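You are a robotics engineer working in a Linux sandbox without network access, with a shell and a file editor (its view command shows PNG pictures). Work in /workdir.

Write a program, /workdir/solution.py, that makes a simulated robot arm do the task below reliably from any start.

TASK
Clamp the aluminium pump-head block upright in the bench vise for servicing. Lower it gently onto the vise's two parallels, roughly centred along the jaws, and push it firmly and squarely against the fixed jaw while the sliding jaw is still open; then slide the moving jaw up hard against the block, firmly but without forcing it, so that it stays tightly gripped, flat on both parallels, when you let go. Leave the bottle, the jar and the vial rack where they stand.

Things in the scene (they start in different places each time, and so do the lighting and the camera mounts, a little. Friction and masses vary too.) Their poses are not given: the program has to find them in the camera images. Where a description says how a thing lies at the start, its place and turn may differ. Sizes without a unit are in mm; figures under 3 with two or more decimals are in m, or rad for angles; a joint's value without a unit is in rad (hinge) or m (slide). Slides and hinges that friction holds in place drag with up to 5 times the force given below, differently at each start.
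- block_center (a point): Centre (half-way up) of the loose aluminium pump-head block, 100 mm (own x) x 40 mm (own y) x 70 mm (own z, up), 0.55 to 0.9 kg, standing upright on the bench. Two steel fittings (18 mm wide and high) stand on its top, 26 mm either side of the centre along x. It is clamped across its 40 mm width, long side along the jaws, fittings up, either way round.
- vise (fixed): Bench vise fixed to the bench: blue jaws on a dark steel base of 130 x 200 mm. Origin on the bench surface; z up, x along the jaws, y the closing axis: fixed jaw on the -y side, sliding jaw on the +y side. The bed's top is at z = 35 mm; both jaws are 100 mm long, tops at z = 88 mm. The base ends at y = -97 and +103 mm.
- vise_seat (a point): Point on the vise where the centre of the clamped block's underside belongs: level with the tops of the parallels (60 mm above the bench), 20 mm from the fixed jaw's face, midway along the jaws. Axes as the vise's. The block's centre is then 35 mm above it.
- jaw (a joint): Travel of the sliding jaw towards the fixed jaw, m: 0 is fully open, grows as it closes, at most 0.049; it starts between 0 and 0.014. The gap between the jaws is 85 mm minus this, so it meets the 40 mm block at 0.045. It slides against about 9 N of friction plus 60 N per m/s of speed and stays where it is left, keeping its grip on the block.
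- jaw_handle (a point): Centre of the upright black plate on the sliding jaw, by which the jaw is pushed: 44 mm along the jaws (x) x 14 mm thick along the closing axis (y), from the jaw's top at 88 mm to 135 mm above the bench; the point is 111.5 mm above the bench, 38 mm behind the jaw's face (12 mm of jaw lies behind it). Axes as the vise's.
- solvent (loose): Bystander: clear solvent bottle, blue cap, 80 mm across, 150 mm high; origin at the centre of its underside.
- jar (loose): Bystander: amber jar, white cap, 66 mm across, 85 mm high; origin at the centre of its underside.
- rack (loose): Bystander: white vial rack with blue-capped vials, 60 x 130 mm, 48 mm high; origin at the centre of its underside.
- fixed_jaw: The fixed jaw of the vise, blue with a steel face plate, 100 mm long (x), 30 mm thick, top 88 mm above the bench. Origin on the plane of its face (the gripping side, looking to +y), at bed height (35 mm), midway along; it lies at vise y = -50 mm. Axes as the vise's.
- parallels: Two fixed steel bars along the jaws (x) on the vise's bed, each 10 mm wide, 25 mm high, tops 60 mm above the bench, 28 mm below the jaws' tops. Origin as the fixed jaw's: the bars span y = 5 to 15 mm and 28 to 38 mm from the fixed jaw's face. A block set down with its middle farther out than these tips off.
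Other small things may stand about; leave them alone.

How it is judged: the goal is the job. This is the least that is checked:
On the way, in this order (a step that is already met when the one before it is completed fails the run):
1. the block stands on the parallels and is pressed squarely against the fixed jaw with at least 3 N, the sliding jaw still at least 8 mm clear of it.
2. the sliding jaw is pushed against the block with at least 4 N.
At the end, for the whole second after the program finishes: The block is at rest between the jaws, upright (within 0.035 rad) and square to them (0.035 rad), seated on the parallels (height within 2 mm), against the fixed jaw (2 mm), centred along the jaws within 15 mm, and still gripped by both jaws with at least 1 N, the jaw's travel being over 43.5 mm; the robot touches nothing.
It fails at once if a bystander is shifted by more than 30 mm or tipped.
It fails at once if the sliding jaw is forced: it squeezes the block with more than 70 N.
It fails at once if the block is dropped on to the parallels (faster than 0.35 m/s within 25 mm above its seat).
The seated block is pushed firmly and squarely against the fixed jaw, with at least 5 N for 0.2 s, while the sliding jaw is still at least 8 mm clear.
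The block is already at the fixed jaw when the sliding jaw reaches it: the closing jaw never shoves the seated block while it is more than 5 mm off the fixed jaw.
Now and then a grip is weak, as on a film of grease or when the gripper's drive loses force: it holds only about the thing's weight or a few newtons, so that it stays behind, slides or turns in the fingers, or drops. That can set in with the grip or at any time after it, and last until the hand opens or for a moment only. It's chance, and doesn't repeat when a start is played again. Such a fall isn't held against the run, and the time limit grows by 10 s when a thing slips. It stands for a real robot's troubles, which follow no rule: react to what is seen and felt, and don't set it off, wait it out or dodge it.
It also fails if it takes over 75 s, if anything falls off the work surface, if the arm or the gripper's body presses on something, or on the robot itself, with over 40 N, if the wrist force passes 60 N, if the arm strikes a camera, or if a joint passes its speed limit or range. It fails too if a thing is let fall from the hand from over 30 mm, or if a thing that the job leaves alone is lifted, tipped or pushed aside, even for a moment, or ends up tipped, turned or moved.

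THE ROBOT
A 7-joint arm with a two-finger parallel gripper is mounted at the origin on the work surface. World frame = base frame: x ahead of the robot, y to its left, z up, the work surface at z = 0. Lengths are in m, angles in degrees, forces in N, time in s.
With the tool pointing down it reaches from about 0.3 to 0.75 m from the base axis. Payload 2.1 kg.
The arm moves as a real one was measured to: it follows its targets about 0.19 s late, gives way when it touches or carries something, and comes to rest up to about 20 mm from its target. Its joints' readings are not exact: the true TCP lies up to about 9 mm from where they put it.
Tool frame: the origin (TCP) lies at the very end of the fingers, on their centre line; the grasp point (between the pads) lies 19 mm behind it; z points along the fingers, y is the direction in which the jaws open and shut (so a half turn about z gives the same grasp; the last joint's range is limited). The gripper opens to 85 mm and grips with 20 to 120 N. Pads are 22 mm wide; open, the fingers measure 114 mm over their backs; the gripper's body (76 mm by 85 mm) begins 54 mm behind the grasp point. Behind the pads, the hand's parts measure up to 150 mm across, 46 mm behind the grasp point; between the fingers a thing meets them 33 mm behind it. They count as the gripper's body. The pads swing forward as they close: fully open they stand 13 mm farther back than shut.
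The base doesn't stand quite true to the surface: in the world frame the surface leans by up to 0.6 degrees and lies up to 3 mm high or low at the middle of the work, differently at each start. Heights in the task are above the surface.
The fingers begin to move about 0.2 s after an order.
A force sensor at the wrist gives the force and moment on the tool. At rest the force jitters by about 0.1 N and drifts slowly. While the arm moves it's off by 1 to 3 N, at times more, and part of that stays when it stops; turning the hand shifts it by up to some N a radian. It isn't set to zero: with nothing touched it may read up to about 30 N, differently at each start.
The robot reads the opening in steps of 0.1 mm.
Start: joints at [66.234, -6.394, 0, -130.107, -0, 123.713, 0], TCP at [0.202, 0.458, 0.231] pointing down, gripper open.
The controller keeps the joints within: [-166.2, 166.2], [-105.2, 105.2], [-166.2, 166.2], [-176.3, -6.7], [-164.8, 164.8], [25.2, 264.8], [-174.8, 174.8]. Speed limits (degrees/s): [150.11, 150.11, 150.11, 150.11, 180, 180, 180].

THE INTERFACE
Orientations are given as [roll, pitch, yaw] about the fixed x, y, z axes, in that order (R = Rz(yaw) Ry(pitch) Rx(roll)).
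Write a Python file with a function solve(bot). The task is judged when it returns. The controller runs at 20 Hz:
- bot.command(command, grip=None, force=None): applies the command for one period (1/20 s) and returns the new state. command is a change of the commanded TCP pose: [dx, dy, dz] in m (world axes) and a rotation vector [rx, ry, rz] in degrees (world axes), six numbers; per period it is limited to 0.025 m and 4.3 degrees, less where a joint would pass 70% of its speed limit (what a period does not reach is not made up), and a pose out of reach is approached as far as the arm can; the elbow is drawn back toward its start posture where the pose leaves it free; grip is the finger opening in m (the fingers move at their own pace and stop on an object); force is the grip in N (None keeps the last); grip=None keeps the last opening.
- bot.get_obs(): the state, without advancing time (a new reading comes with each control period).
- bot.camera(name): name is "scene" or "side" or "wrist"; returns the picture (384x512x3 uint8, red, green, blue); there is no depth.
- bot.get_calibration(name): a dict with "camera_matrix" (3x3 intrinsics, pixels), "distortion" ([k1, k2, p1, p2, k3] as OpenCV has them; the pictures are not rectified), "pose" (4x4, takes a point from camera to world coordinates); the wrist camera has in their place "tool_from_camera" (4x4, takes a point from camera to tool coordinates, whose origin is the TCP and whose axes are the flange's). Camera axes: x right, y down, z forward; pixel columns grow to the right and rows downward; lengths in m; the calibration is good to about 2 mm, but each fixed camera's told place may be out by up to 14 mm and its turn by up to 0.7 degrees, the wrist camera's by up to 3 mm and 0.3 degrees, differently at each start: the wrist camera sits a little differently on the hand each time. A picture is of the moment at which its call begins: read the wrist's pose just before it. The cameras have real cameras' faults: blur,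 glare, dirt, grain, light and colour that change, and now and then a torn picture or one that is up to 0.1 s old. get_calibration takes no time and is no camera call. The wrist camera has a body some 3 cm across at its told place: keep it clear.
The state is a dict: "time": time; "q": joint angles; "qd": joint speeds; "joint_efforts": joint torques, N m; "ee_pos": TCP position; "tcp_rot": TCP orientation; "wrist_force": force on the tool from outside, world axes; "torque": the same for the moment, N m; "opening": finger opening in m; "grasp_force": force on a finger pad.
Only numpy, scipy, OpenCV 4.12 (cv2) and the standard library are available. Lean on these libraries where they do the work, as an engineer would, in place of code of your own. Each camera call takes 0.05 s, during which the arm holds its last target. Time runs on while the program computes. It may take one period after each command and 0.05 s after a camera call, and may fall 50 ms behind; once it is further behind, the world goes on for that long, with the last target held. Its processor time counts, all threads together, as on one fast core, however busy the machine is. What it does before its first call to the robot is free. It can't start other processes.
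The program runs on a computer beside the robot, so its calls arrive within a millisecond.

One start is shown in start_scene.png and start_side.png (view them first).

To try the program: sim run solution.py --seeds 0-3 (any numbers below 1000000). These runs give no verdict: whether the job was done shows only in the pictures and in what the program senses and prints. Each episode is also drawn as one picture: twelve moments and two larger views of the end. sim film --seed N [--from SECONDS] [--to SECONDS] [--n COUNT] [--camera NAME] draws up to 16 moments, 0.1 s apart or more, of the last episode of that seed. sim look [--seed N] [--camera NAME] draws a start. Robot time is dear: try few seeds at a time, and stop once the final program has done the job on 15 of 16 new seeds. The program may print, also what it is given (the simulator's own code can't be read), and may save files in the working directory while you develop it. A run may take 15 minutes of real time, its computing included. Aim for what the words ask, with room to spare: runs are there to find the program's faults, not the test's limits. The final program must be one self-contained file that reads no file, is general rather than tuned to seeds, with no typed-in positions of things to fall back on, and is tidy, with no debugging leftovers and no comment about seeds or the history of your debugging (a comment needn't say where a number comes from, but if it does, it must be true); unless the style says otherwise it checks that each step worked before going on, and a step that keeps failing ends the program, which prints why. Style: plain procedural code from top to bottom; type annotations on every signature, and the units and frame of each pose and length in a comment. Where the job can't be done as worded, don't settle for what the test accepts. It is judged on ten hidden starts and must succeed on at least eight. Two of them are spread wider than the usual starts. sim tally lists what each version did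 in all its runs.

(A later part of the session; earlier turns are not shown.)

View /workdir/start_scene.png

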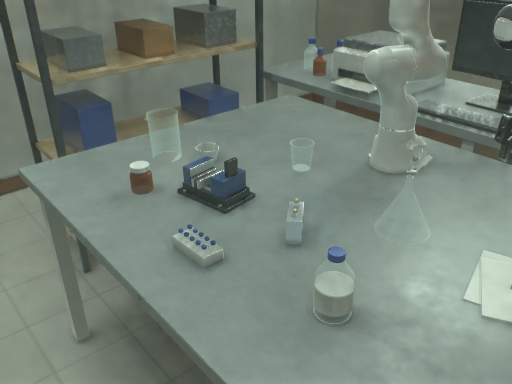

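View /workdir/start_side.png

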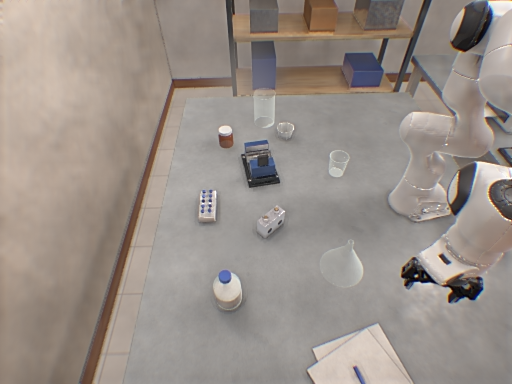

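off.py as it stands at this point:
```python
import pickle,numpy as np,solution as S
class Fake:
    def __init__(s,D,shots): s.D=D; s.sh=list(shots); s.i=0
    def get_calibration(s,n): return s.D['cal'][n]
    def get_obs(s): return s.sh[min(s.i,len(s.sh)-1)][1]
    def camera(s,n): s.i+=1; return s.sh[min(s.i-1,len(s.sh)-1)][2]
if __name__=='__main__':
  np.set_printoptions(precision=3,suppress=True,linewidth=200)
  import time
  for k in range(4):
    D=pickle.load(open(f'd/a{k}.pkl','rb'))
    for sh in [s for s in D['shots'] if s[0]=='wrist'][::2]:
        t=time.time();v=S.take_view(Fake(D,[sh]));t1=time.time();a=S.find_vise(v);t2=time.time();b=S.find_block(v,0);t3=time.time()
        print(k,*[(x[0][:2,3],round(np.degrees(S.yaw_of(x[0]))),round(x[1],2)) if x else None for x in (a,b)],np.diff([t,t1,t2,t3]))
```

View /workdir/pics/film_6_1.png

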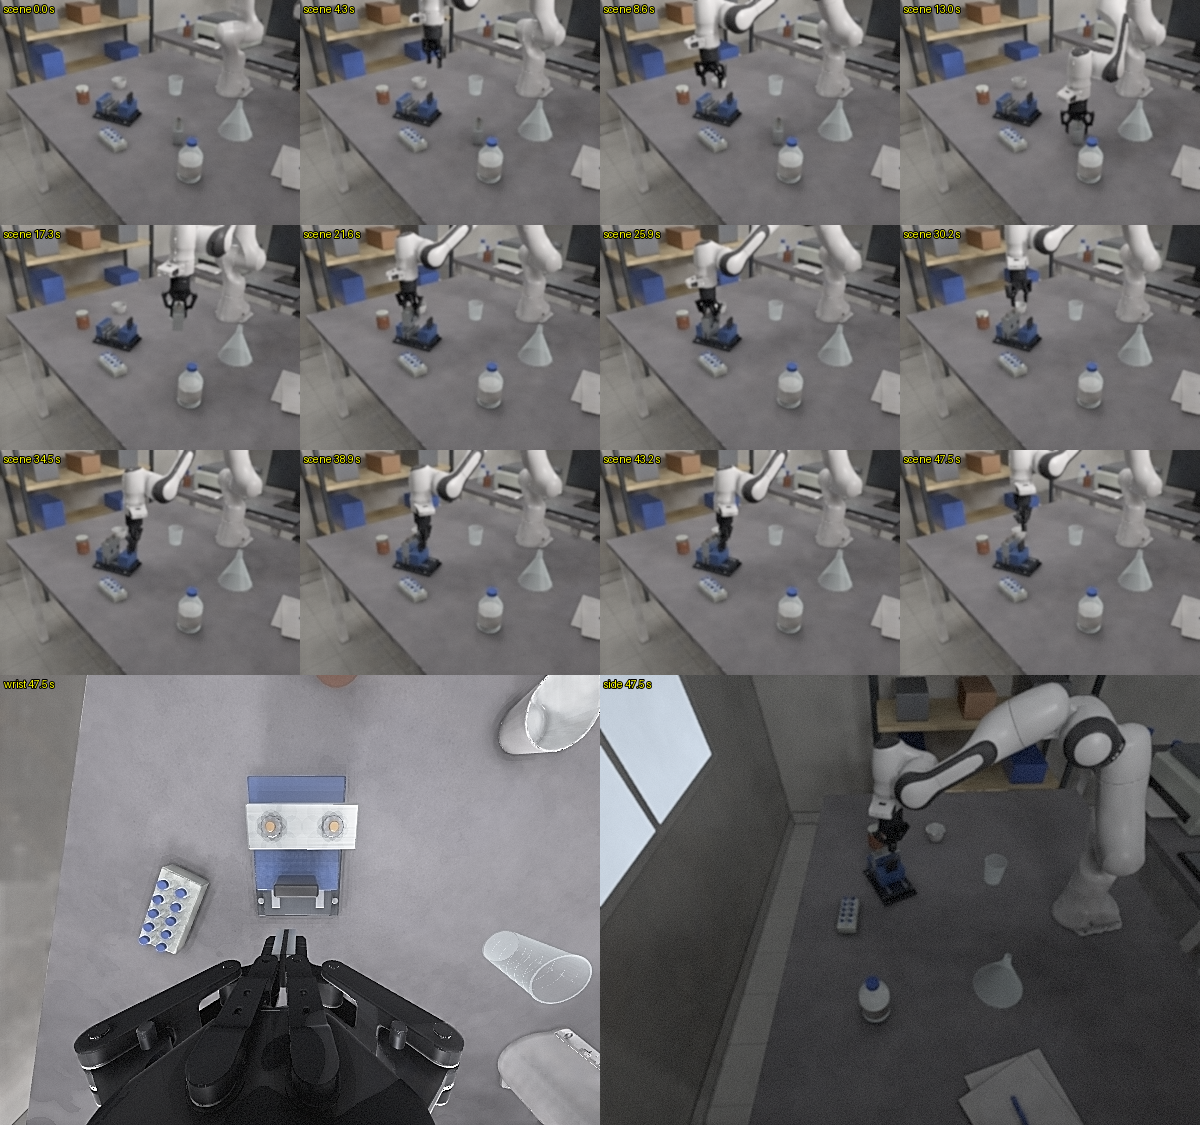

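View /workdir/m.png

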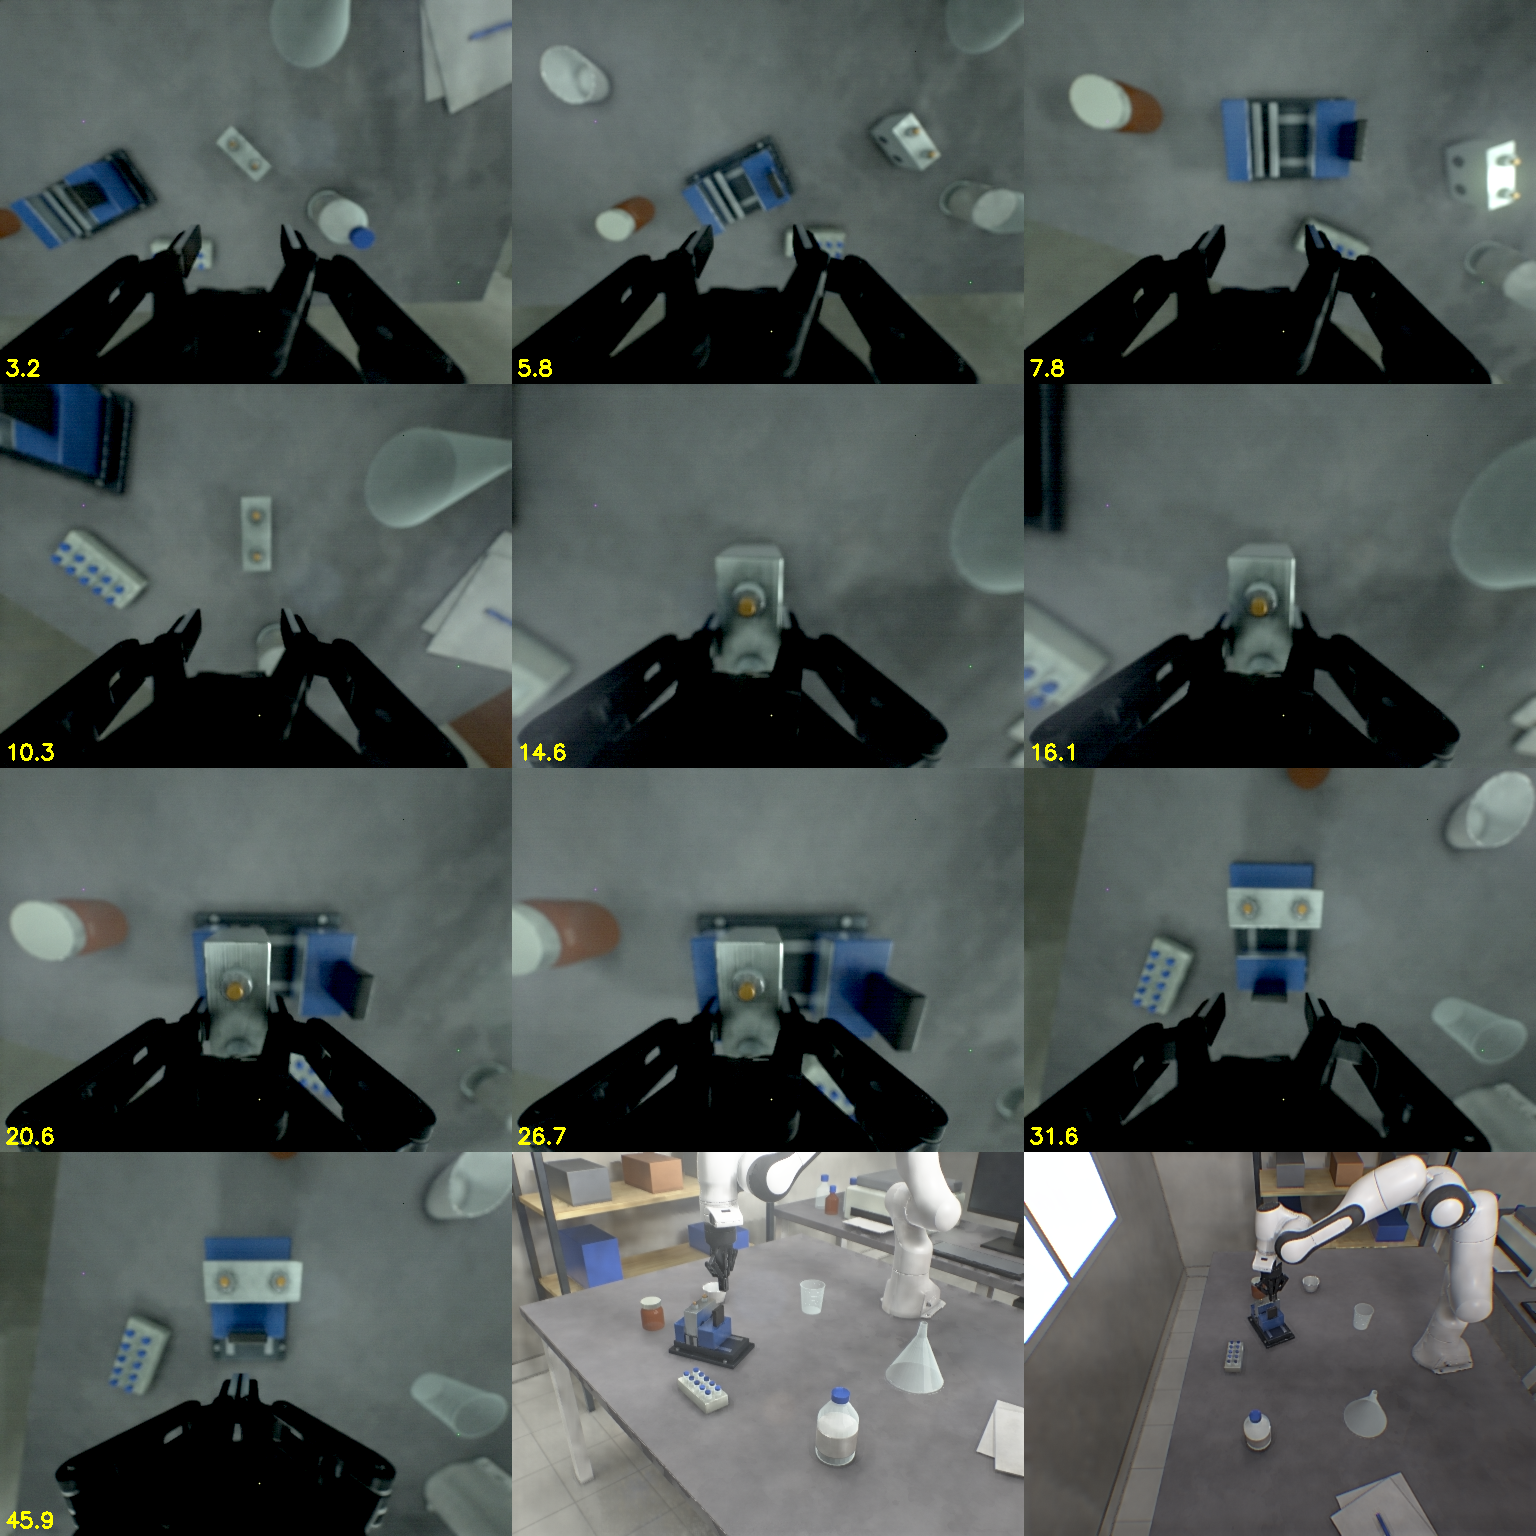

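```bash
cd /workdir; cat > an.py <<'E'
import pickle,numpy as np,cv2,solution as S
from off import Fake
np.set_printoptions(precision=4,suppress=True,linewidth=200)
D=pickle.load(open('d/r11556.pkl','rb'))
V=[S.take_view(Fake(D,D['shots'][i:i+3])) for i in range(0,len(D['shots']),3)]
ims=[]
for vi,vise in ((2,S.level_pose([.6359,-.1906,0],.4546)),(8,S.level_pose([.6341,-.183,0],.4546)),(9,S.level_pose([.6341,-.183,0],.4546))):
    v=V[vi]; print('eye',S.transform(np.linalg.inv(vise),v.pose[:3,3]))
    ys=np.arange(-.11,.13,.00025); xs=np.arange(-.075,.075,.00025)
    g=np.dstack([*np.meshgrid(xs,ys),np.full((len(ys),len(xs)),.088)])
    W=S.transform(vise,g); im=S.sample(v,v.colour,W); b=S.sample(v,S.blueness(v),W)
    from scipy.signal import find_peaks
    def pk(p,c):
        d=np.gradient(cv2.GaussianBlur(p[:,None],(0,0),2)[:,0]); i,_=find_peaks(abs(d),height=abs(d).max()*.25); return [(round(float(c[j])*1e3,1),int(np.sign(d[j]))) for j in i]
    for x in (-.036,.036):
        m=abs(xs-x)<.006; print(' blue y',pk(b[:,m].mean(1),ys)); print(' grey y',pk(im[:,m].mean((1,2)),ys))
    for y in (-.07,.04 if vi<9 else .01):
        m=abs(ys-y)<.006; print(' blue x',pk(b[m].mean(0),xs));print(' red x',pk(im[m][...,0].mean(0),xs))
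    ims.append(np.clip(im**.7*130,0,255))
cv2.imwrite('m.png',np.hstack(ims)[...,::-1])
for vi in (3,4,5,6,7):
    v=V[vi]; p,s=S.brass_spots(v); print(p[:2],s[:2],S.drop_onto(v,S.pixel_points(v,p[:2]),.088),v.pose[:3,3])
for c,g,o in D['log']:
    if 12.6<o['time']<16.2 : print(round(o['time'],2),o['ee_pos'],o['tcp_rot'],o['wrist_force'],round(o['opening'],4),round(o['grasp_force']))
print(np.abs([o['joint_efforts'] for c,g,o in D['log']]).max(0))
E
python3 an.py
```

View /workdir/m.png

```text
eye [ 0.0013 -0.0141  0.336 ]
 blue y [(-76.5, 1), (-48.0, -1), (-39.7, -1), (-27.5, 1), (-20.0, -1), (-6.7, 1), (26.8, 1), (40.0, 1), (86.8, -1)]
 grey y [(-43.7, -1), (-38.5, 1), (-28.5, -1), (-18.7, 1), (-8.2, -1)]
 blue y [(-76.5, 1), (-50.0, -1), (-40.0, -1), (-27.2, 1), (-20.0, -1), (-6.2, 1), (41.5, 1), (86.0, -1)]
 grey y [(-49.7, 1), (-44.0, -1), (-38.7, 1), (-34.5, 1), (-27.7, -1), (-19.2, 1), (-7.5, -1), (35.3, 1), (41.5, -1)]
 blue x [(-50.7, 1), (49.5, -1)]
 red x [(-51.7, -1), (49.5, 1)]
 blue x [(-48.5, 1), (49.0, -1)]
 red x [(-51.5, -1), (-31.2, 1), (17.8, 1), (44.8, -1), (51.0, 1)]
eye [-0.0047 -0.0253  0.3337]
 blue y [(-78.7, 1), (-51.7, -1), (-31.5, -1), (-22.0, 1), (-0.5, 1), (29.3, -1), (39.0, 1), (86.3, -1)]
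 grey y [(-50.2, 1), (-39.0, -1), (-2.2, -1), (29.0, 1)]
 blue y [(-78.2, 1), (-51.7, -1), (-31.0, -1), (-21.7, 1), (-0.7, 1), (41.0, 1), (85.5, -1)]
 grey y [(-50.5, 1), (-7.0, 1), (-2.0, -1), (34.3, 1), (41.0, -1)]
 blue x [(-50.0, 1), (50.5, -1)]
 red x [(-51.7, -1), (51.0, 1)]
 blue x [(-48.7, 1), (49.3, -1)]
 red x [(-51.7, -1), (-45.2, 1), (-22.5, -1), (19.3, 1), (50.5, 1)]
eye [-0.0016 -0.0191  0.3309]
 blue y [(-78.2, 1), (-54.5, -1), (-33.5, -1), (-24.5, 1), (-2.2, 1), (41.5, -1)]
 grey y [(-52.5, 1), (-41.7, -1), (-14.0, 1), (-4.0, -1)]
 blue y [(-77.2, 1), (-53.7, -1), (-33.5, -1), (-25.0, 1), (-2.5, 1), (41.3, -1)]
 grey y [(-52.7, 1), (-8.5, 1), (-4.5, -1), (104.3, -1)]
 blue x [(-49.2, 1), (50.8, -1)]
 red x [(-49.7, -1), (51.0, 1)]
 blue x [(-48.5, 1), (48.5, -1)]
 red x [(-51.2, -1), (-23.0, -1), (20.3, 1), (49.0, 1)]
[[255.7079 131.1655]
 [256.424  172.7579]] [0.4925 0.4361] [[0.5317 0.1143 0.088 ]
 [0.5683 0.1514 0.088 ]] [0.5395 0.1196 0.332 ]
[[234.2943 223.6469]
 [259.0192 331.    ]] [0.9825 0.1982] [[0.5303 0.118  0.088 ]
 [0.5716 0.1805 0.088 ]] [0.4954 0.0945 0.1766]
[[234.3153 223.6294]
 [259.     331.0189]] [0.9996 0.2068] [[0.5385 0.1144 0.088 ]
 [0.59   0.19   0.088 ]] [0.4949 0.0865 0.1954]
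[[234.2406 223.3581]
 [ 77.2544 139.6977]] [0.9274 0.2977] [[ 0.6654 -0.213   0.088 ]
 [ 0.6524 -0.3846  0.088 ]] [ 0.5773 -0.2357  0.2748]
[[234.2955 223.8529]
 [ 34.3507 140.7145]] [0.9046 0.2935] [[ 0.6478 -0.2183  0.088 ]
 [ 0.6514 -0.3835  0.088 ]] [ 0.5791 -0.2363  0.2368]
12.65 [0.5431 0.1325 0.0327] [-179.5159    0.0524   45.3791] [ 0.961  -6.0731 -2.9952] 0.064 0
12.7 [0.5425 0.1325 0.027 ] [-179.4483    0.1319   45.3834] [ 0.4247 -6.2186 -2.8449] 0.064 0
12.75 [0.5423 0.1326 0.0228] [-179.3959    0.2089   45.3895] [ 0.1852 -6.574  -3.4173] 0.064 0
12.8 [0.5427 0.1326 0.0204] [-179.3773    0.2572   45.3909] [ 0.7696 -6.216  -3.5967] 0.064 0
12.85 [0.5435 0.1328 0.0195] [-179.3921    0.268    45.3961] [ 0.9892 -5.9674 -3.4697] 0.064 0
12.9 [0.545  0.1331 0.0199] [-179.4731    0.1841   45.402 ] [ 1.5331 -5.9282 -3.305 ] 0.064 0
12.95 [0.5469 0.1335 0.021 ] [-179.5958    0.0377   45.4097] [ 0.8958 -6.0322 -2.2179] 0.064 0
13.0 [0.549  0.134  0.0224] [-179.7334   -0.1341   45.4192] [ 0.8536 -6.722  -2.269 ] 0.064 0
13.05 [0.551  0.1344 0.0237] [-179.8642   -0.2992   45.4277] [ 0.7189 -5.8898 -2.3822] 0.064 0
13.1 [0.5528 0.1348 0.0249] [-179.983    -0.4463   45.4384] [ 0.7982 -5.8049 -2.5708] 0.064 0
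13.15 [0.5542 0.1351 0.0258] [179.9238  -0.5535  45.4488] [ 0.8506 -5.9374 -2.3194] 0.064 0
13.2 [0.5552 0.1354 0.0265] [179.8425  -0.6391  45.4597] [ 0.7766 -6.135  -2.33  ] 0.064 0
13.25 [0.5559 0.1355 0.0269] [179.7899  -0.6848  45.4677] [ 1.2509 -5.7619 -2.4678] 0.064 0
13.3 [0.5563 0.1355 0.0272] [179.751   -0.7081  45.4729] [ 1.0591 -5.7895 -2.507 ] 0.064 0
13.35 [0.5565 0.1355 0.0273] [179.7244  -0.7135  45.4769] [ 1.1422 -5.9514 -2.6075] 0.064 0
13.4 [0.5565 0.1355 0.0273] [179.7096  -0.7052  45.4831] [ 0.9487 -6.1106 -2.6595] 0.064 0
13.45 [0.5565 0.1354 0.0273] [179.6939  -0.6972  45.4848] [ 1.0018 -6.2147 -2.7258] 0.064 0
13.5 [0.5566 0.1354 0.0274] [179.677   -0.6954  45.4885] [ 0.8692 -6.0162 -2.6082] 0.064 0
13.55 [0.5567 0.1353 0.0275] [179.6539  -0.6978  45.4911] [ 1.0158 -5.9705 -2.7724] 0.064 0
13.6 [0.5568 0.1353 0.0278] [179.629   -0.7113  45.4916] [ 0.9566 -6.1903 -2.7989] 0.064 0
13.65 [0.5569 0.1353 0.0281] [179.6097  -0.7137  45.495 ] [ 1.1505 -6.0458 -2.8342] 0.064 0
13.7 [0.5568 0.1352 0.0284] [179.6102  -0.6822  45.5006] [ 0.915  -6.0906 -3.07  ] 0.064 0
13.75 [0.5565 0.135  0.0288] [179.6309  -0.6187  45.4993] [ 1.0936 -6.0586 -2.7961] 0.064 0
13.8 [0.5562 0.1349 0.0292] [179.6576  -0.544   45.5028] [ 1.118  -6.2239 -3.0164] 0.064 0
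13.85 [0.5559 0.1347 0.0297] [179.6909  -0.4621  45.5025] [ 1.0241 -5.8879 -3.2082] 0.064 0
13.9 [0.5555 0.1346 0.0301] [179.7248  -0.3826  45.5067] [ 0.8778 -5.9704 -2.9567] 0.064 0
13.95 [0.5553 0.1345 0.0306] [179.7398  -0.3313  45.5056] [ 0.714  -5.9994 -2.923 ] 0.064 0
14.0 [0.5552 0.1344 0.031 ] [179.742   -0.3064  45.5093] [ 0.9564 -6.0899 -2.7574] 0.064 0
14.05 [0.5552 0.1344 0.0313] [179.7354  -0.297   45.5133] [ 0.9792 -6.0807 -2.7002] 0.064 0
14.1 [0.5552 0.1344 0.0314] [179.7284  -0.2917  45.5139] [ 0.7506 -5.9263 -2.6964] 0.064 0
14.15 [0.5552 0.1343 0.0315] [179.7222  -0.2859  45.514 ] [ 0.9934 -6.0553 -2.8072] 0.064 0
14.2 [0.5552 0.1344 0.0315] [179.7174  -0.2814  45.5189] [ 0.9881 -5.9597 -2.831 ] 0.064 0
14.25 [0.5551 0.1343 0.0314] [179.7281  -0.2609  45.5139] [-2.8243 -3.7379  0.5927] 0.0582 2
14.3 [0.5528 0.1365 0.0321] [-179.9537   -0.028    45.5294] [-4.891  -1.9339  1.0864] 0.0509 4
14.35 [0.5503 0.1392 0.0331] [-179.7763    0.2378   45.829 ] [-5.2022 -1.9742  1.7977] 0.0434 4
14.4 [0.5489 0.1412 0.034 ] [-179.7354    0.34     46.0567] [-0.2389 -3.7134 -7.744 ] 0.039 101
14.45 [0.5486 0.1413 0.0338] [-179.733     0.3689   46.0867] [ 0.6918 -3.2207 -5.836 ] 0.039 101
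14.5 [0.5487 0.1412 0.0338] [-179.735     0.3681   46.072 ] [ 0.1428 -2.717  -2.4788] 0.039 101
14.7 [0.5487 0.1412 0.0338] [-179.7329    0.3715   46.0753] [ 0.3548 -2.5637 -3.0617] 0.039 102
14.75 [0.5487 0.1413 0.0338] [-179.7337    0.3701   46.0771] [ 0.2675 -2.6815 -3.0849] 0.039 102
14.8 [0.5487 0.1412 0.0338] [-179.7359    0.3691   46.0761] [ 0.1336 -2.4738 -3.1037] 0.039 102
14.85 [0.5487 0.1412 0.0338] [-179.7362    0.3691   46.0713] [ 0.264  -2.203  -3.9033] 0.039 102
14.9 [0.5487 0.1412 0.0338] [-179.7408    0.3664   46.0665] [ 0.5232 -2.2492 -5.3396] 0.039 102
14.95 [0.5489 0.1406 0.0339] [-179.7619    0.3719   46.0207] [ 0.0413 -3.3922 -6.7262] 0.039 101
15.0 [0.5493 0.1391 0.0339] [-179.8085    0.3976   45.8952] [ 0.7122 -4.6593 -7.731 ] 0.039 101
15.05 [0.5499 0.1368 0.034 ] [-179.8865    0.4348   45.6977] [ 0.4903 -5.0396 -9.3202] 0.039 101
15.1 [0.5507 0.1339 0.0342] [-179.988     0.4793   45.4437] [ 0.5211 -6.6427 -9.6922] 0.039 101
15.15 [0.5517 0.1308 0.0346] [179.8943   0.5017  45.1772] [  0.7296  -6.8731 -10.2749] 0.039 101
15.2 [0.5526 0.1283 0.0353] [179.7856   0.4889  44.9509] [  0.8821  -7.0083 -10.6536] 0.039 101
15.25 [0.5535 0.1266 0.0363] [179.6953   0.4359  44.786 ] [  1.037   -6.7207 -10.3524] 0.039 101
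15.3 [0.5542 0.1257 0.0377] [179.638    0.3821  44.698 ] [  0.7957  -6.5136 -10.3362] 0.039 101
15.35 [0.5545 0.1255 0.0393] [179.6028   0.3364  44.6772] [ 1.2668 -6.7657 -9.8669] 0.039 101
15.4 [0.5547 0.1257 0.0412] [179.586    0.3069  44.6816] [ 1.0935 -6.0276 -9.8245] 0.039 101
15.45 [0.5549 0.1258 0.0431] [179.5698   0.2846  44.6869] [ 0.8074 -6.3904 -9.7254] 0.039 101
15.5 [0.555  0.1259 0.0452] [179.5541   0.256   44.6989] [ 1.2232 -6.3599 -9.8811] 0.039 101
15.55 [0.5549 0.1263 0.0471] [179.5461   0.2266  44.7416] [ 0.778  -6.2074 -9.728 ] 0.039 101
15.6 [0.5547 0.1269 0.0489] [179.5467   0.1967  44.8071] [ 0.7328 -6.4758 -9.7388] 0.039 101
15.65 [0.5543 0.1276 0.0504] [179.5537   0.1668  44.8853] [ 0.7845 -6.2222 -9.7485] 0.039 101
15.7 [0.5538 0.1284 0.0516] [179.5756   0.1406  44.9676] [ 0.7248 -6.5103 -9.7909] 0.039 101
15.75 [0.5532 0.1293 0.0526] [179.6112   0.1064  45.0496] [ 0.7096 -5.7347 -9.9082] 0.039 101
15.8 [0.5525 0.1302 0.0531] [179.6645   0.08    45.1241] [ 0.9008 -6.0774 -9.9175] 0.039 101
15.85 [0.5519 0.131  0.0534] [179.7203   0.0552  45.1928] [ 0.6703 -6.0332 -9.4503] 0.039 101
15.9 [0.5512 0.1317 0.0535] [179.7796   0.0444  45.2574] [ 0.7016 -6.0186 -9.9859] 0.039 101
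15.95 [0.5507 0.1321 0.0533] [179.8289   0.0553  45.2937] [ 0.6951 -6.1371 -9.6312] 0.039 101
16.0 [0.5502 0.1324 0.0531] [179.8634   0.076   45.3245] [ 0.7369 -6.2897 -9.7673] 0.039 101
[20.2075 59.7342 21.0115 34.233   4.2082 12.0059  0.6594]
[ WARN:0@0.942] global loadsave.cpp:1063 imwrite_ Unsupported depth image for selected encoder is fallbacked to CV_8U.
```

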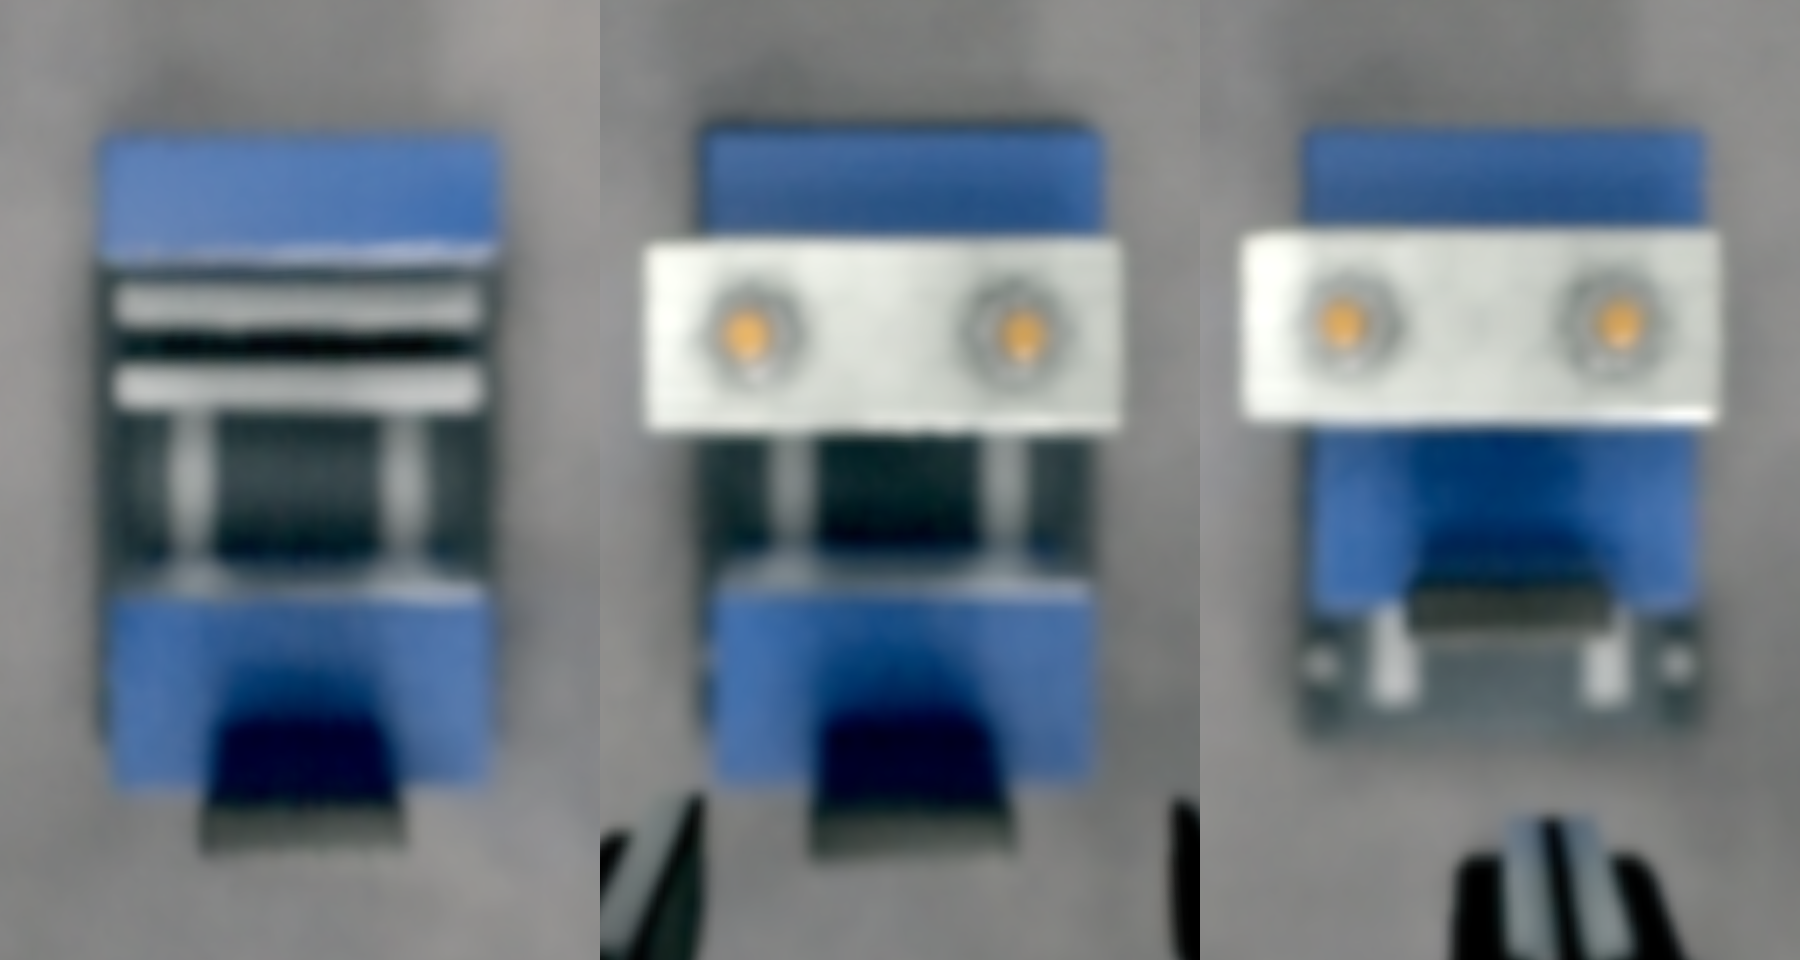

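```bash
cd /workdir; cat > id.py <<'E'
import pickle,numpy as np
from scipy.optimize import least_squares
np.set_printoptions(precision=3,suppress=True,linewidth=200)
D=pickle.load(open('d/r11556.pkl','rb'))
t=np.array([o['time'] for c,g,o in D['log']]);U=np.cumsum([c[:3] for c,g,o in D['log']],0);X=np.array([o['ee_pos'] for c,g,o in D['log']]);U+=X[0]
m=t<14.2
tt=np.arange(0,14.2,.005)
def sim(p,ax):
    w,lag,fc,d=p; u=np.interp(tt-d,t-.025,U[:,ax]); x=X[0,ax];v=0;out=[]
    for ui in u:
        v+=.005*w*w*(ui-x-lag*v); f=.005*w*w*fc
        v=np.sign(v)*max(abs(v)-f,0); x+=.005*v; out.append(x)
    return np.interp(t[m],tt,out)-X[m,ax]
for ax in range(3):
    r=least_squares(sim,[9,.13,.004,.04],args=(ax,),x_scale=[1,.02,.001,.02],diff_step=.02); print(r.x,r.fun.std())
for c,g,o in D['log'][::4]:
    if 39<o['time']<42.5: print(round(o['time'],1),o['joint_efforts'],o['wrist_force'])
E
python3 id.py
```

```text
[6.539 0.183 0.006 0.007] 0.004750825455470977
[7.636 0.122 0.002 0.063] 0.0026877495755344622
[ 5.679  0.139  0.009 -0.02 ] 0.003017136052428419
39.1 [-15.582 -44.527 -14.436  32.272  -1.58    8.189  -0.495] [-18.436  22.937   4.717]
39.3 [-16.621 -44.643 -15.477  32.902  -1.796   8.671  -0.496] [-19.862  24.924   5.038]
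39.5 [-17.528 -44.774 -16.403  33.411  -1.998   9.148  -0.49 ] [-20.869  26.487   5.043]
39.7 [-18.249 -44.939 -17.199  33.76   -2.228   9.634  -0.479] [-21.11   27.961   5.092]
39.9 [-18.843 -45.11  -17.877  34.011  -2.467  10.113  -0.462] [-21.494  28.802   4.886]
40.1 [-19.314 -45.265 -18.506  34.155  -2.703  10.578  -0.426] [-21.645  29.602   4.893]
40.3 [-19.711 -45.432 -19.043  34.23   -2.953  11.02   -0.377] [-23.397  30.696   5.275]
40.5 [-19.981 -45.619 -19.524  34.154  -3.212  11.457  -0.335] [-25.103  31.566   5.986]
40.7 [-20.146 -45.866 -19.925  33.941  -3.483  11.89   -0.272] [-26.895  32.275   6.713]
40.9 [-20.204 -46.192 -20.273  33.586  -3.767  12.002  -0.195] [-28.037  32.702   8.765]
41.1 [-20.19  -46.418 -20.579  33.366  -4.036  12.006  -0.117] [-28.029  33.173   9.305]
41.3 [-20.1   -46.34  -20.832  33.486  -4.195  12.     -0.02 ] [-27.484  35.134   9.308]
41.5 [-19.689 -46.271 -20.812  33.383  -4.04   11.913   0.202] [-27.38   34.318   9.112]
41.7 [-17.555 -46.324 -19.372  32.133  -3.477  10.838   0.356] [-22.832  29.771   6.792]
41.9 [-15.434 -46.676 -17.278  30.902  -3.213   9.757   0.381] [-18.731  25.12    4.492]
42.1 [-13.41  -47.077 -15.198  29.752  -2.782   8.739   0.41 ] [-14.943  20.971   2.094]
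42.3 [-11.342 -47.461 -13.018  28.663  -2.388   7.801   0.414] [-11.774  16.928   0.093]
```

```bash
cd /workdir; cat > t.txt <<'E'

def mv(bot,goal,T,kp,ki,kd,lag,hold=16):
    start=tool_pose(bot.get_obs()); leg=pose_error(goal,start); n=int(T*20)
    s=lambda i:(1-np.cos(np.pi*np.clip(i/n,0,1)))/2
    fb=np.zeros(6); last=np.zeros(6); I=np.zeros(6); E=[];G=[]
    for i in range(n+hold):
        rem=pose_error(goal,tool_pose(bot.get_obs())); e=rem-leg*(1-s(i-lag))
        I+=ki*e; new=I+kp*e+kd*(e-last); last=e
        send(bot,leg*(s(i+1)-s(i))+new-fb); fb=new; E.append(e);G.append(rem)
    E=np.array(E);G=np.array(G); nr=np.linalg.norm(G[:,:3],axis=1)*1e3
    print('  max',np.abs(E[:,:3]).max(0)*1e3,'rem',nr[n+4::3],'rot',np.degrees(np.linalg.norm(G[n+4::3,3:],axis=1)),'qd',np.abs(bot.get_obs()['qd']).max().round(1))
def solve(bot):
    np.set_printoptions(precision=1,suppress=True,linewidth=200)
    W=np.eye(4)
    mv(bot,hand_pose(W,(.55,.1,.3)),2,0,.05,0,4)
    for g in [(0.5,.1,1,3),(1,.15,1,3),(1,.2,2,3),(1.5,.3,2,3),(2,.3,3,3),(1,.3,2,3),(1.5,.3,1,3),(2,.5,3,3),(1.5,.3,2,4)]:
        print(g)
        mv(bot,hand_pose(W,(.58,-.15,.3),.5),1.2,*g)
        mv(bot,hand_pose(W,(.58,-.15,.22),.5),.9,*g)
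        mv(bot,hand_pose(W,(.55,.1,.3)),1.2,*g)
E
cat solution.py t.txt > dev.py; sim run dev.py --seeds 2
```

```text
seed 2: ran (55.4 s)
  peaks (forces smoothed over 0.04 s; joint_speed as a share of its limit): {'wrist_N': 8.55, 'joint_speed': 0.69}
  printed:
      max [14.2  9.6  5.5] rem [5.1 3.9 3.5 2.7] rot [1.2 1.  0.9 0.7] qd 5.9
    (0.5, 0.1, 1, 3)
      max [4.1 9.1 2.2] rem [6.6 3.7 4.1 4.2] rot [0.6 0.7 0.8 0.5] qd 6.0
      max [ 3.2  1.8 11.1] rem [3.1 2.2 2.3 2. ] rot [0.6 0.4 0.4 0.4] qd 2.8
      max [11.7  9.9  4.6] rem [6.5 4.6 4.  3.7] rot [0.4 0.6 0.7 0.7] qd 1.1
    (1, 0.15, 1, 3)
      max [4.2 8.2 2.4] rem [5.7 4.4 3.8 4.9] rot [0.5 1.  0.7 0.5] qd 2.3
      max [5.1 2.4 7.2] rem [3.2 1.8 1.8 1.6] rot [0.5 0.2 0.2 0.2] qd 0.8
      max [11.   8.5  4.5] rem [5.5 3.3 1.6 3. ] rot [0.5 0.8 0.6 0.4] qd 3.2
    (1, 0.2, 2, 3)
      max [3.5 8.9 2.8] rem [2.7 4.3 2.3 2.6] rot [0.6 0.5 0.7 0.9] qd 1.6
      max [4.3 5.4 5.8] rem [2.9 3.6 3.  2.3] rot [0.  0.5 0.5 0.4] qd 1.1
      max [7.8 8.1 3.6] rem [4.5 4.7 3.9 3.6] rot [0.6 0.5 0.8 0.8] qd 2.9
    (1.5, 0.3, 2, 3)
      max [12.  30.3  5.9] rem [24.9 11.9 25.7 11.1] rot [2.  0.4 1.1 1.5] qd 9.4
      max [17.6 64.1  8.9] rem [21.2 29.   7.4 32.7] rot [0.5 1.1 0.7 1. ] qd 43.6
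      max [10.7 41.6  5.8] rem [18.3 28.4 27.9 23.3] rot [0.9 2.1 0.3 1.1] qd 54.0
    (2, 0.3, 3, 3)
      max [12.5 68.9  6.8] rem [58.6 29.4  7.5 36.2] rot [0.6 2.8 1.1 0.9] qd 56.0
      max [18.6 43.9 17.9] rem [18.4 22.4 24.5 12.4] rot [1.5 2.  2.1 1.9] qd 14.6
      max [22.8 85.5 19.9] rem [39.  59.1 35.3  8. ] rot [2.1 2.7 1.5 3.1] qd 41.2
    (1, 0.3, 2, 3)
      max [ 8.3 50.  24.5] rem [ 7.2 13.1  4.4 10. ] rot [0.9 0.5 1.2 0.7] qd 6.5
      max [ 5.1 18.7  5.8] rem [3.3 8.7 4.5 4.7] rot [0.4 0.8 0.3 0.4] qd 1.3
      max [ 8.2 15.   5.3] rem [4.9 8.7 4.1 3.8] rot [0.9 0.7 1.5 0.7] qd 0.9
    (1.5, 0.3, 1, 3)
      max [14.5 43.8  5.9] rem [12.  44.3 18.5 40.2] rot [0.9 2.2 1.  1.2] qd 44.1
      max [16.3 59.9 11.3] rem [42.7 23.3 41.8 25.4] rot [1.  1.4 0.8 1.3] qd 16.4
      max [22.8 88.6 13.7] rem [25.5 13.4 45.4 12.6] rot [1.3 1.6 1.7 1.3] qd 10.3
    (2, 0.5, 3, 3)
      max [20.  72.3 10.4] rem [11.5 33.5 35.4 24.4] rot [3.2 2.  1.6 1. ] qd 52.0
      max [21.4 53.5  9.6] rem [ 5.7 31.2 20.5 21.7] rot [1.2 2.3 2.3 1.1] qd 41.5
      max [23.9 60.5 16.5] rem [35.2 13.  10.5 32.6] rot [1.3 1.7 0.6 1.3] qd 28.7
    (1.5, 0.3, 2, 4)
      max [16.9 38.5 26.9] rem [16.2 10.5 37.1  7.9] rot [0.6 0.8 1.3 0.8] qd 18.1
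      max [17.8 64.8  9.6] rem [15.4 34.2  2.9 27.1] rot [0.9 1.3 1.1 0.4] qd 23.5
      max [ 9.7 48.7  7.1] rem [44.8 11.2 13.5 32.3] rot [0.4 0.6 0.9 1.3] qd 19.1
seed 2 drawn, picture: /workdir/pics/film_7_2.png
1 run
```

```bash
cd /workdir; cat > an2.py <<'E'
import pickle,numpy as np,solution as S
np.set_printoptions(precision=3,suppress=True,linewidth=200)
D=pickle.load(open('d/r11556.pkl','rb'))
O=[o for c,g,o in D['log']]; R=S.level_pose([0,0,0],.4546)[:3,:3]
def z(a,b): return np.mean([np.r_[o['wrist_force'],o['torque']] for o in O if a<o['time']<=b],0)
def show(a,b,zero,st):
    for o in [o for o in O if a<o['time']<b][::st]:
        F=(o['wrist_force']-zero[:3])@R; M=(o['torque']-zero[3:])@R
        e=np.degrees(S.pose_error(S.tool_pose(o),S.hand_pose(np.eye(4),[0,0,0],.4546))[3:]@R)
        print(round(o['time'],2),'F',F,'M',M,'lever',round(M[0]/F[1],4),round(-M[1]/F[0],3),'tilt',e if a<30 else '',S.transform(np.linalg.inv(S.level_pose([.6359,-.1906,0],.4546)),o['ee_pos'])*1e3)
show(20.9,29.5,z(20.7,20.9),3)
show(34.4,44,z(34.2,34.4),6)
print(z(13.8,14),z(16,16.3),z(20.7,20.9),z(31,32))
E
python3 an2.py
```

```text
20.95 F [ 0.029 -0.009  0.005] M [-0.012 -0.027  0.007] lever 1.3128 0.943 tilt [ 0.199 -0.143  0.549] [ -0.996 -20.432 131.792]
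21.1 F [ 0.21 -0.01  0.2 ] M [ 0.01  -0.027  0.003] lever -1.0818 0.127 tilt [ 0.179 -0.171  0.621] [ -0.96  -20.452 131.435]
21.25 F [ 0.265  0.095 -0.208] M [ 0.017 -0.006 -0.011] lever 0.1742 0.024 tilt [ 0.126 -0.187  0.687] [ -1.402 -20.324 129.931]
21.4 F [0.066 0.238 0.092] M [ 0.016  0.006 -0.009] lever 0.0664 -0.091 tilt [ 0.103 -0.165  0.746] [ -2.199 -19.853 127.813]
21.55 F [0.288 0.553 0.185] M [-0.001  0.003 -0.007] lever -0.0024 -0.011 tilt [ 0.09  -0.136  0.731] [ -2.879 -19.293 125.868]
21.7 F [0.069 0.263 0.443] M [0.02  0.013 0.013] lever 0.0754 -0.195 tilt [ 0.051 -0.09   0.529] [ -3.    -19.096 123.892]
21.85 F [0.269 0.208 0.476] M [ 0.015 -0.018 -0.003] lever 0.07 0.066 tilt [ 0.002 -0.061  0.306] [ -2.53  -19.254 120.748]
22.0 F [ 0.153  0.249 -0.149] M [ 0.005 -0.012 -0.009] lever 0.0198 0.082 tilt [-0.008 -0.017  0.137] [ -2.217 -19.411 116.687]
22.15 F [ 0.341  0.364 -0.024] M [ 0.026 -0.019 -0.004] lever 0.0706 0.055 tilt [-0.     0.021  0.038] [ -2.066 -19.631 112.626]
22.3 F [0.403 0.206 0.233] M [ 0.01  -0.021  0.003] lever 0.0499 0.051 tilt [ 0.001  0.028 -0.013] [ -1.937 -19.99  108.903]
22.45 F [0.211 0.29  0.073] M [ 0.047 -0.028 -0.002] lever 0.1632 0.135 tilt [ 0.022  0.023 -0.021] [ -1.706 -20.15  105.412]
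22.6 F [0.328 0.911 0.48 ] M [ 0.098 -0.03   0.018] lever 0.1075 0.09 tilt [ 0.044  0.016 -0.007] [ -1.344 -20.123 102.101]
22.75 F [0.41  0.502 0.328] M [ 0.124 -0.015  0.004] lever 0.2474 0.037 tilt [0.056 0.009 0.017] [ -0.959 -20.084  98.806]
22.9 F [0.488 0.902 0.687] M [ 0.192 -0.042  0.036] lever 0.2125 0.086 tilt [0.074 0.008 0.034] [ -0.632 -20.014  95.539]
23.05 F [-0.466  2.088  3.206] M [ 0.426  0.298 -0.001] lever 0.2038 0.638 tilt [ 0.035  0.023 -0.009] [ -0.207 -19.978  94.149]
23.2 F [-0.425  2.32   4.249] M [0.503 0.293 0.008] lever 0.217 0.691 tilt [ 0.031  0.036 -0.015] [ -0.256 -19.979  94.114]
23.35 F [-0.478  2.43   5.301] M [0.552 0.333 0.023] lever 0.2273 0.696 tilt [ 0.047  0.022 -0.007] [ -0.245 -19.966  94.065]
23.5 F [-0.646  2.882  6.239] M [ 0.64   0.395 -0.008] lever 0.2221 0.612 tilt [ 0.057  0.015 -0.007] [ -0.234 -19.95   93.999]
23.65 F [-1.221  3.169  8.01 ] M [ 0.762  0.534 -0.027] lever 0.2403 0.438 tilt [ 0.049 -0.039 -0.018] [  0.114 -19.939  93.789]
23.8 F [-0.899  3.923  7.687] M [1.05  0.46  0.001] lever 0.2678 0.512 tilt [ 0.061 -0.055 -0.03 ] [  0.071 -20.042  93.797]
23.95 F [-1.968  6.516  9.414] M [1.711 0.803 0.118] lever 0.2626 0.408 tilt [ 0.113 -0.112 -0.059] [  0.131 -20.119  93.799]
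24.1 F [-3.489  8.577 10.688] M [2.287 1.071 0.186] lever 0.2667 0.307 tilt [ 0.162 -0.178 -0.099] [  0.156 -20.307  93.833]
24.25 F [-3.653 10.323 11.224] M [2.686 1.167 0.267] lever 0.2602 0.319 tilt [ 0.213 -0.22  -0.123] [  0.163 -20.43   93.878]
24.4 F [-3.924 11.735 11.118] M [3.06  1.111 0.303] lever 0.2607 0.283 tilt [ 0.363 -0.13  -0.133] [  0.111 -20.532  93.918]
24.55 F [-4.182 12.952 11.285] M [3.448 1.063 0.31 ] lever 0.2662 0.254 tilt [ 0.579 -0.015 -0.166] [  0.068 -20.642  93.996]
24.7 F [-4.115 13.984 11.   ] M [3.702 0.975 0.299] lever 0.2648 0.237 tilt [ 0.735  0.058 -0.196] [  0.023 -20.75   94.074]
24.85 F [-4.347 14.714 11.892] M [3.992 1.032 0.296] lever 0.2713 0.237 tilt [ 0.796  0.078 -0.21 ] [  0.009 -20.817  94.065]
25.0 F [-4.181 15.267 11.737] M [4.14  0.968 0.296] lever 0.2711 0.232 tilt [ 0.787  0.085 -0.195] [ -0.026 -20.867  94.088]
25.15 F [-3.961 15.797 11.673] M [4.273 0.86  0.227] lever 0.2705 0.217 tilt [ 0.769  0.105 -0.163] [ -0.052 -20.887  94.069]
25.3 F [-3.481 16.239 11.481] M [4.381 0.789 0.119] lever 0.2698 0.227 tilt [ 0.749  0.124 -0.134] [ -0.109 -20.944  94.072]
25.45 F [-3.246 16.533 11.496] M [4.509 0.715 0.078] lever 0.2727 0.22 tilt [ 0.729  0.14  -0.102] [ -0.086 -20.952  94.104]
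25.6 F [-2.837 16.939 11.338] M [4.574 0.65  0.012] lever 0.27 0.229 tilt [ 0.711  0.163 -0.073] [ -0.148 -20.989  94.076]
25.75 F [-2.626 17.26  11.283] M [ 4.694  0.579 -0.052] lever 0.272 0.221 tilt [ 0.69   0.179 -0.045] [ -0.173 -21.024  94.089]
25.9 F [-2.26  17.575 11.456] M [ 4.758  0.496 -0.087] lever 0.2707 0.22 tilt [ 0.668  0.198 -0.017] [ -0.207 -21.081  94.12 ]
26.05 F [-1.882 17.584 11.361] M [ 4.823  0.46  -0.141] lever 0.2743 0.245 tilt [0.649 0.219 0.019] [ -0.195 -21.057  94.095]
26.2 F [-1.916 17.966 11.056] M [ 4.887  0.398 -0.193] lever 0.272 0.208 tilt [0.634 0.234 0.041] [ -0.236 -21.093  94.093]
26.35 F [-2.103 18.318 11.373] M [ 5.034  0.462 -0.207] lever 0.2748 0.22 tilt [0.616 0.247 0.067] [ -0.227 -21.101  94.081]
26.5 F [-2.499 19.142 11.446] M [ 5.251  0.546 -0.242] lever 0.2743 0.218 tilt [0.593 0.26  0.093] [ -0.218 -21.146  94.104]
26.65 F [-2.953 19.613 11.661] M [ 5.429  0.648 -0.209] lever 0.2768 0.219 tilt [0.568 0.273 0.088] [ -0.191 -21.185  94.116]
26.95 F [-3.621 19.893 12.176] M [ 5.543  0.825 -0.132] lever 0.2787 0.228 tilt [0.513 0.319 0.101] [ -0.183 -21.199  94.109]
27.1 F [-4.854 18.986 13.45 ] M [ 5.428  1.117 -0.094] lever 0.2859 0.23 tilt [0.338 0.4   0.114] [ -0.104 -21.099  94.028]
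27.25 F [-3.403 16.402 12.048] M [ 4.831  1.003 -0.076] lever 0.2945 0.295 tilt [-0.14   0.214  0.114] [  0.019 -20.902  93.901]
27.4 F [-2.111 14.133 10.27 ] M [ 4.115  0.813 -0.044] lever 0.2911 0.385 tilt [-0.74  -0.08   0.117] [  0.232 -20.733  93.779]
27.55 F [-1.698 11.778  9.409] M [ 3.528  0.672 -0.032] lever 0.2995 0.396 tilt [-1.196 -0.328  0.134] [  0.476 -20.508  93.689]
27.7 F [-0.807  9.805  8.832] M [ 3.242  0.428 -0.016] lever 0.3307 0.531 tilt [-1.347 -0.462  0.13 ] [  0.558 -20.421  93.695]
27.85 F [-0.972  9.238  8.577] M [ 3.005  0.473 -0.011] lever 0.3253 0.487 tilt [-1.348 -0.465  0.125] [  0.553 -20.394  93.679]
28.0 F [-1.165  8.444  8.647] M [ 2.803  0.507 -0.011] lever 0.3319 0.436 tilt [-1.347 -0.466  0.131] [  0.596 -20.339  93.68 ]
28.15 F [-1.031  8.251  8.626] M [ 2.728  0.531 -0.032] lever 0.3306 0.515 tilt [-1.345 -0.466  0.128] [  0.586 -20.334  93.683]
28.3 F [0.608 0.104 7.072] M [ 0.091 -0.02   0.002] lever 0.8722 0.034 tilt [-2.179 -0.837  0.209] [  1.368 -25.249  94.794]
28.45 F [0.776 0.678 7.295] M [ 0.369 -0.193 -0.029] lever 0.5449 0.249 tilt [-2.864 -1.182 -0.055] [ -0.145 -31.796  96.336]
28.6 F [0.659 0.879 6.786] M [ 0.29  -0.061  0.011] lever 0.3301 0.092 tilt [-2.872 -1.199 -0.047] [ -0.048 -31.818  96.399]
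28.75 F [-0.377  3.709  3.812] M [1.033 0.167 0.035] lever 0.2786 0.442 tilt [-2.969 -1.301 -0.043] [  0.4   -32.185  98.108]
28.9 F [0.227 2.884 3.295] M [0.853 0.056 0.03 ] lever 0.2958 -0.249 tilt [-3.111 -1.499 -0.028] [  1.704 -32.587 111.349]
29.05 F [ 1.181 -0.197  5.793] M [ 0.123  0.017 -0.013] lever -0.6228 -0.014 tilt [-3.336 -1.672 -0.077] [  3.708 -35.047 148.183]
29.2 F [0.105 0.252 8.569] M [0.089 0.026 0.006] lever 0.3545 -0.252 tilt [-3.932 -2.033  0.673] [  4.445 -36.659 192.957]
29.35 F [0.175 0.123 8.76 ] M [ 0.117  0.066 -0.012] lever 0.9461 -0.379 tilt [-3.983 -2.061  5.379] [  3.294 -31.727 214.478]
34.45 F [0.071 0.142 0.09 ] M [ 0.01  -0.008 -0.005] lever 0.0712 0.111 tilt  [  4.168 108.34  101.912]
34.75 F [-0.1   -0.027 -0.188] M [0.01  0.003 0.004] lever -0.3656 0.034 tilt  [  2.767 104.289 103.042]
35.05 F [-0.534  4.047  1.015] M [0.977 0.141 0.004] lever 0.2413 0.264 tilt  [  2.03  101.466 103.572]
35.35 F [-1.124  7.992  2.146] M [ 1.918  0.314 -0.004] lever 0.24 0.279 tilt  [  1.837 101.435 103.673]
35.65 F [-1.705 11.605  2.939] M [2.821 0.381 0.005] lever 0.2431 0.223 tilt  [  1.827 101.285 103.712]
35.95 F [-1.243 13.189  3.107] M [3.214 0.288 0.001] lever 0.2437 0.232 tilt  [  1.787  99.3   103.739]
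36.25 F [-1.02  13.766  2.539] M [ 3.308  0.219 -0.016] lever 0.2403 0.214 tilt  [  1.73   93.345 103.713]
36.55 F [-0.852 13.838  2.241] M [3.355 0.235 0.009] lever 0.2424 0.276 tilt  [  1.713  86.146 103.705]
36.85 F [-1.44  13.869  2.502] M [3.407 0.384 0.005] lever 0.2457 0.267 tilt  [  1.651  78.276 103.67 ]
37.15 F [-1.553 14.066  2.691] M [3.464 0.471 0.007] lever 0.2463 0.304 tilt  [  1.61   69.569 103.668]
37.45 F [-1.871 14.03   3.366] M [3.511 0.569 0.018] lever 0.2503 0.304 tilt  [  1.549  59.672 103.638]
37.75 F [-2.674 18.031  3.795] M [ 4.469  0.726 -0.008] lever 0.2479 0.271 tilt  [  1.17   55.823 103.752]
38.05 F [-3.233 22.354  4.96 ] M [ 5.486  0.873 -0.034] lever 0.2454 0.27 tilt  [  0.963  55.879 103.921]
38.35 F [-3.774 25.764  5.573] M [ 6.408  1.023 -0.026] lever 0.2487 0.271 tilt  [  0.918  55.742 103.991]
38.65 F [-4.186 29.316  6.176] M [ 7.286  1.125 -0.024] lever 0.2485 0.269 tilt  [  0.932  55.548 104.052]
38.95 F [-4.652 32.825  6.795] M [ 8.173  1.244 -0.034] lever 0.249 0.267 tilt  [  0.948  55.384 104.102]
39.25 F [-4.976 36.352  7.312] M [ 9.068  1.341 -0.044] lever 0.2494 0.269 tilt  [  0.915  55.156 104.129]
39.55 F [-5.208 39.367  7.81 ] M [ 9.808  1.388 -0.044] lever 0.2491 0.266 tilt  [  0.92   55.009 104.178]
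39.85 F [-4.845 41.021  7.479] M [10.249  1.295 -0.042] lever 0.2499 0.267 tilt  [  0.876  54.888 104.205]
40.15 F [-4.975 42.51   7.623] M [10.609  1.296 -0.047] lever 0.2496 0.261 tilt  [  0.839  54.747 104.225]
40.45 F [-6.817 45.069  8.328] M [11.247  1.745 -0.052] lever 0.2495 0.256 tilt  [  0.97   54.647 104.29 ]
40.75 F [-8.987 47.304 10.43 ] M [11.824  2.287 -0.049] lever 0.25 0.255 tilt  [  1.034  54.572 104.259]
41.05 F [-9.078 47.895 11.968] M [11.977  2.354 -0.039] lever 0.2501 0.259 tilt  [  1.012  54.556 104.213]
41.35 F [-7.623 49.594 11.98 ] M [12.429  2.035  0.051] lever 0.2506 0.267 tilt  [  1.2    54.289 104.186]
41.65 F [-6.362 44.404  9.655] M [11.271  1.833  0.098] lever 0.2538 0.288 tilt  [  1.388  54.199 104.021]
41.95 F [-3.632 35.378  6.444] M [9.483 1.071 0.113] lever 0.268 0.295 tilt  [  1.575  54.357 103.737]
42.25 F [-1.655 27.461  2.966] M [7.45  0.518 0.106] lever 0.2713 0.313 tilt  [  1.652  54.731 103.624]
42.55 F [-0.299 20.434  0.581] M [5.578 0.211 0.107] lever 0.273 0.706 tilt  [  1.7    55.126 103.543]
42.85 F [ 0.198 13.45  -1.432] M [ 3.743 -0.029  0.092] lever 0.2783 0.147 tilt  [  1.737  55.549 103.472]
43.15 F [ 0.338  8.829 -2.185] M [ 2.44  -0.063  0.053] lever 0.2763 0.186 tilt  [  1.756  55.817 103.434]
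43.45 F [ 1.318  4.826 -2.808] M [ 1.333 -0.308  0.062] lever 0.2762 0.234 tilt  [  1.695  56.068 103.381]
43.75 F [ 0.004  0.006 -0.01 ] M [0.055 0.002 0.001] lever 9.9637 -0.41 tilt  [ -0.361  56.504 106.307]
[ 0.893 -5.987 -2.961 -0.055  0.065 -0.098] [ 0.695 -6.295 -9.825 -0.04   0.006 -0.097] [ 0.662 -6.478 -9.733 -0.07   0.036 -0.104] [ 1.089 -5.844 -2.692 -0.145 -0.017 -0.002]
```

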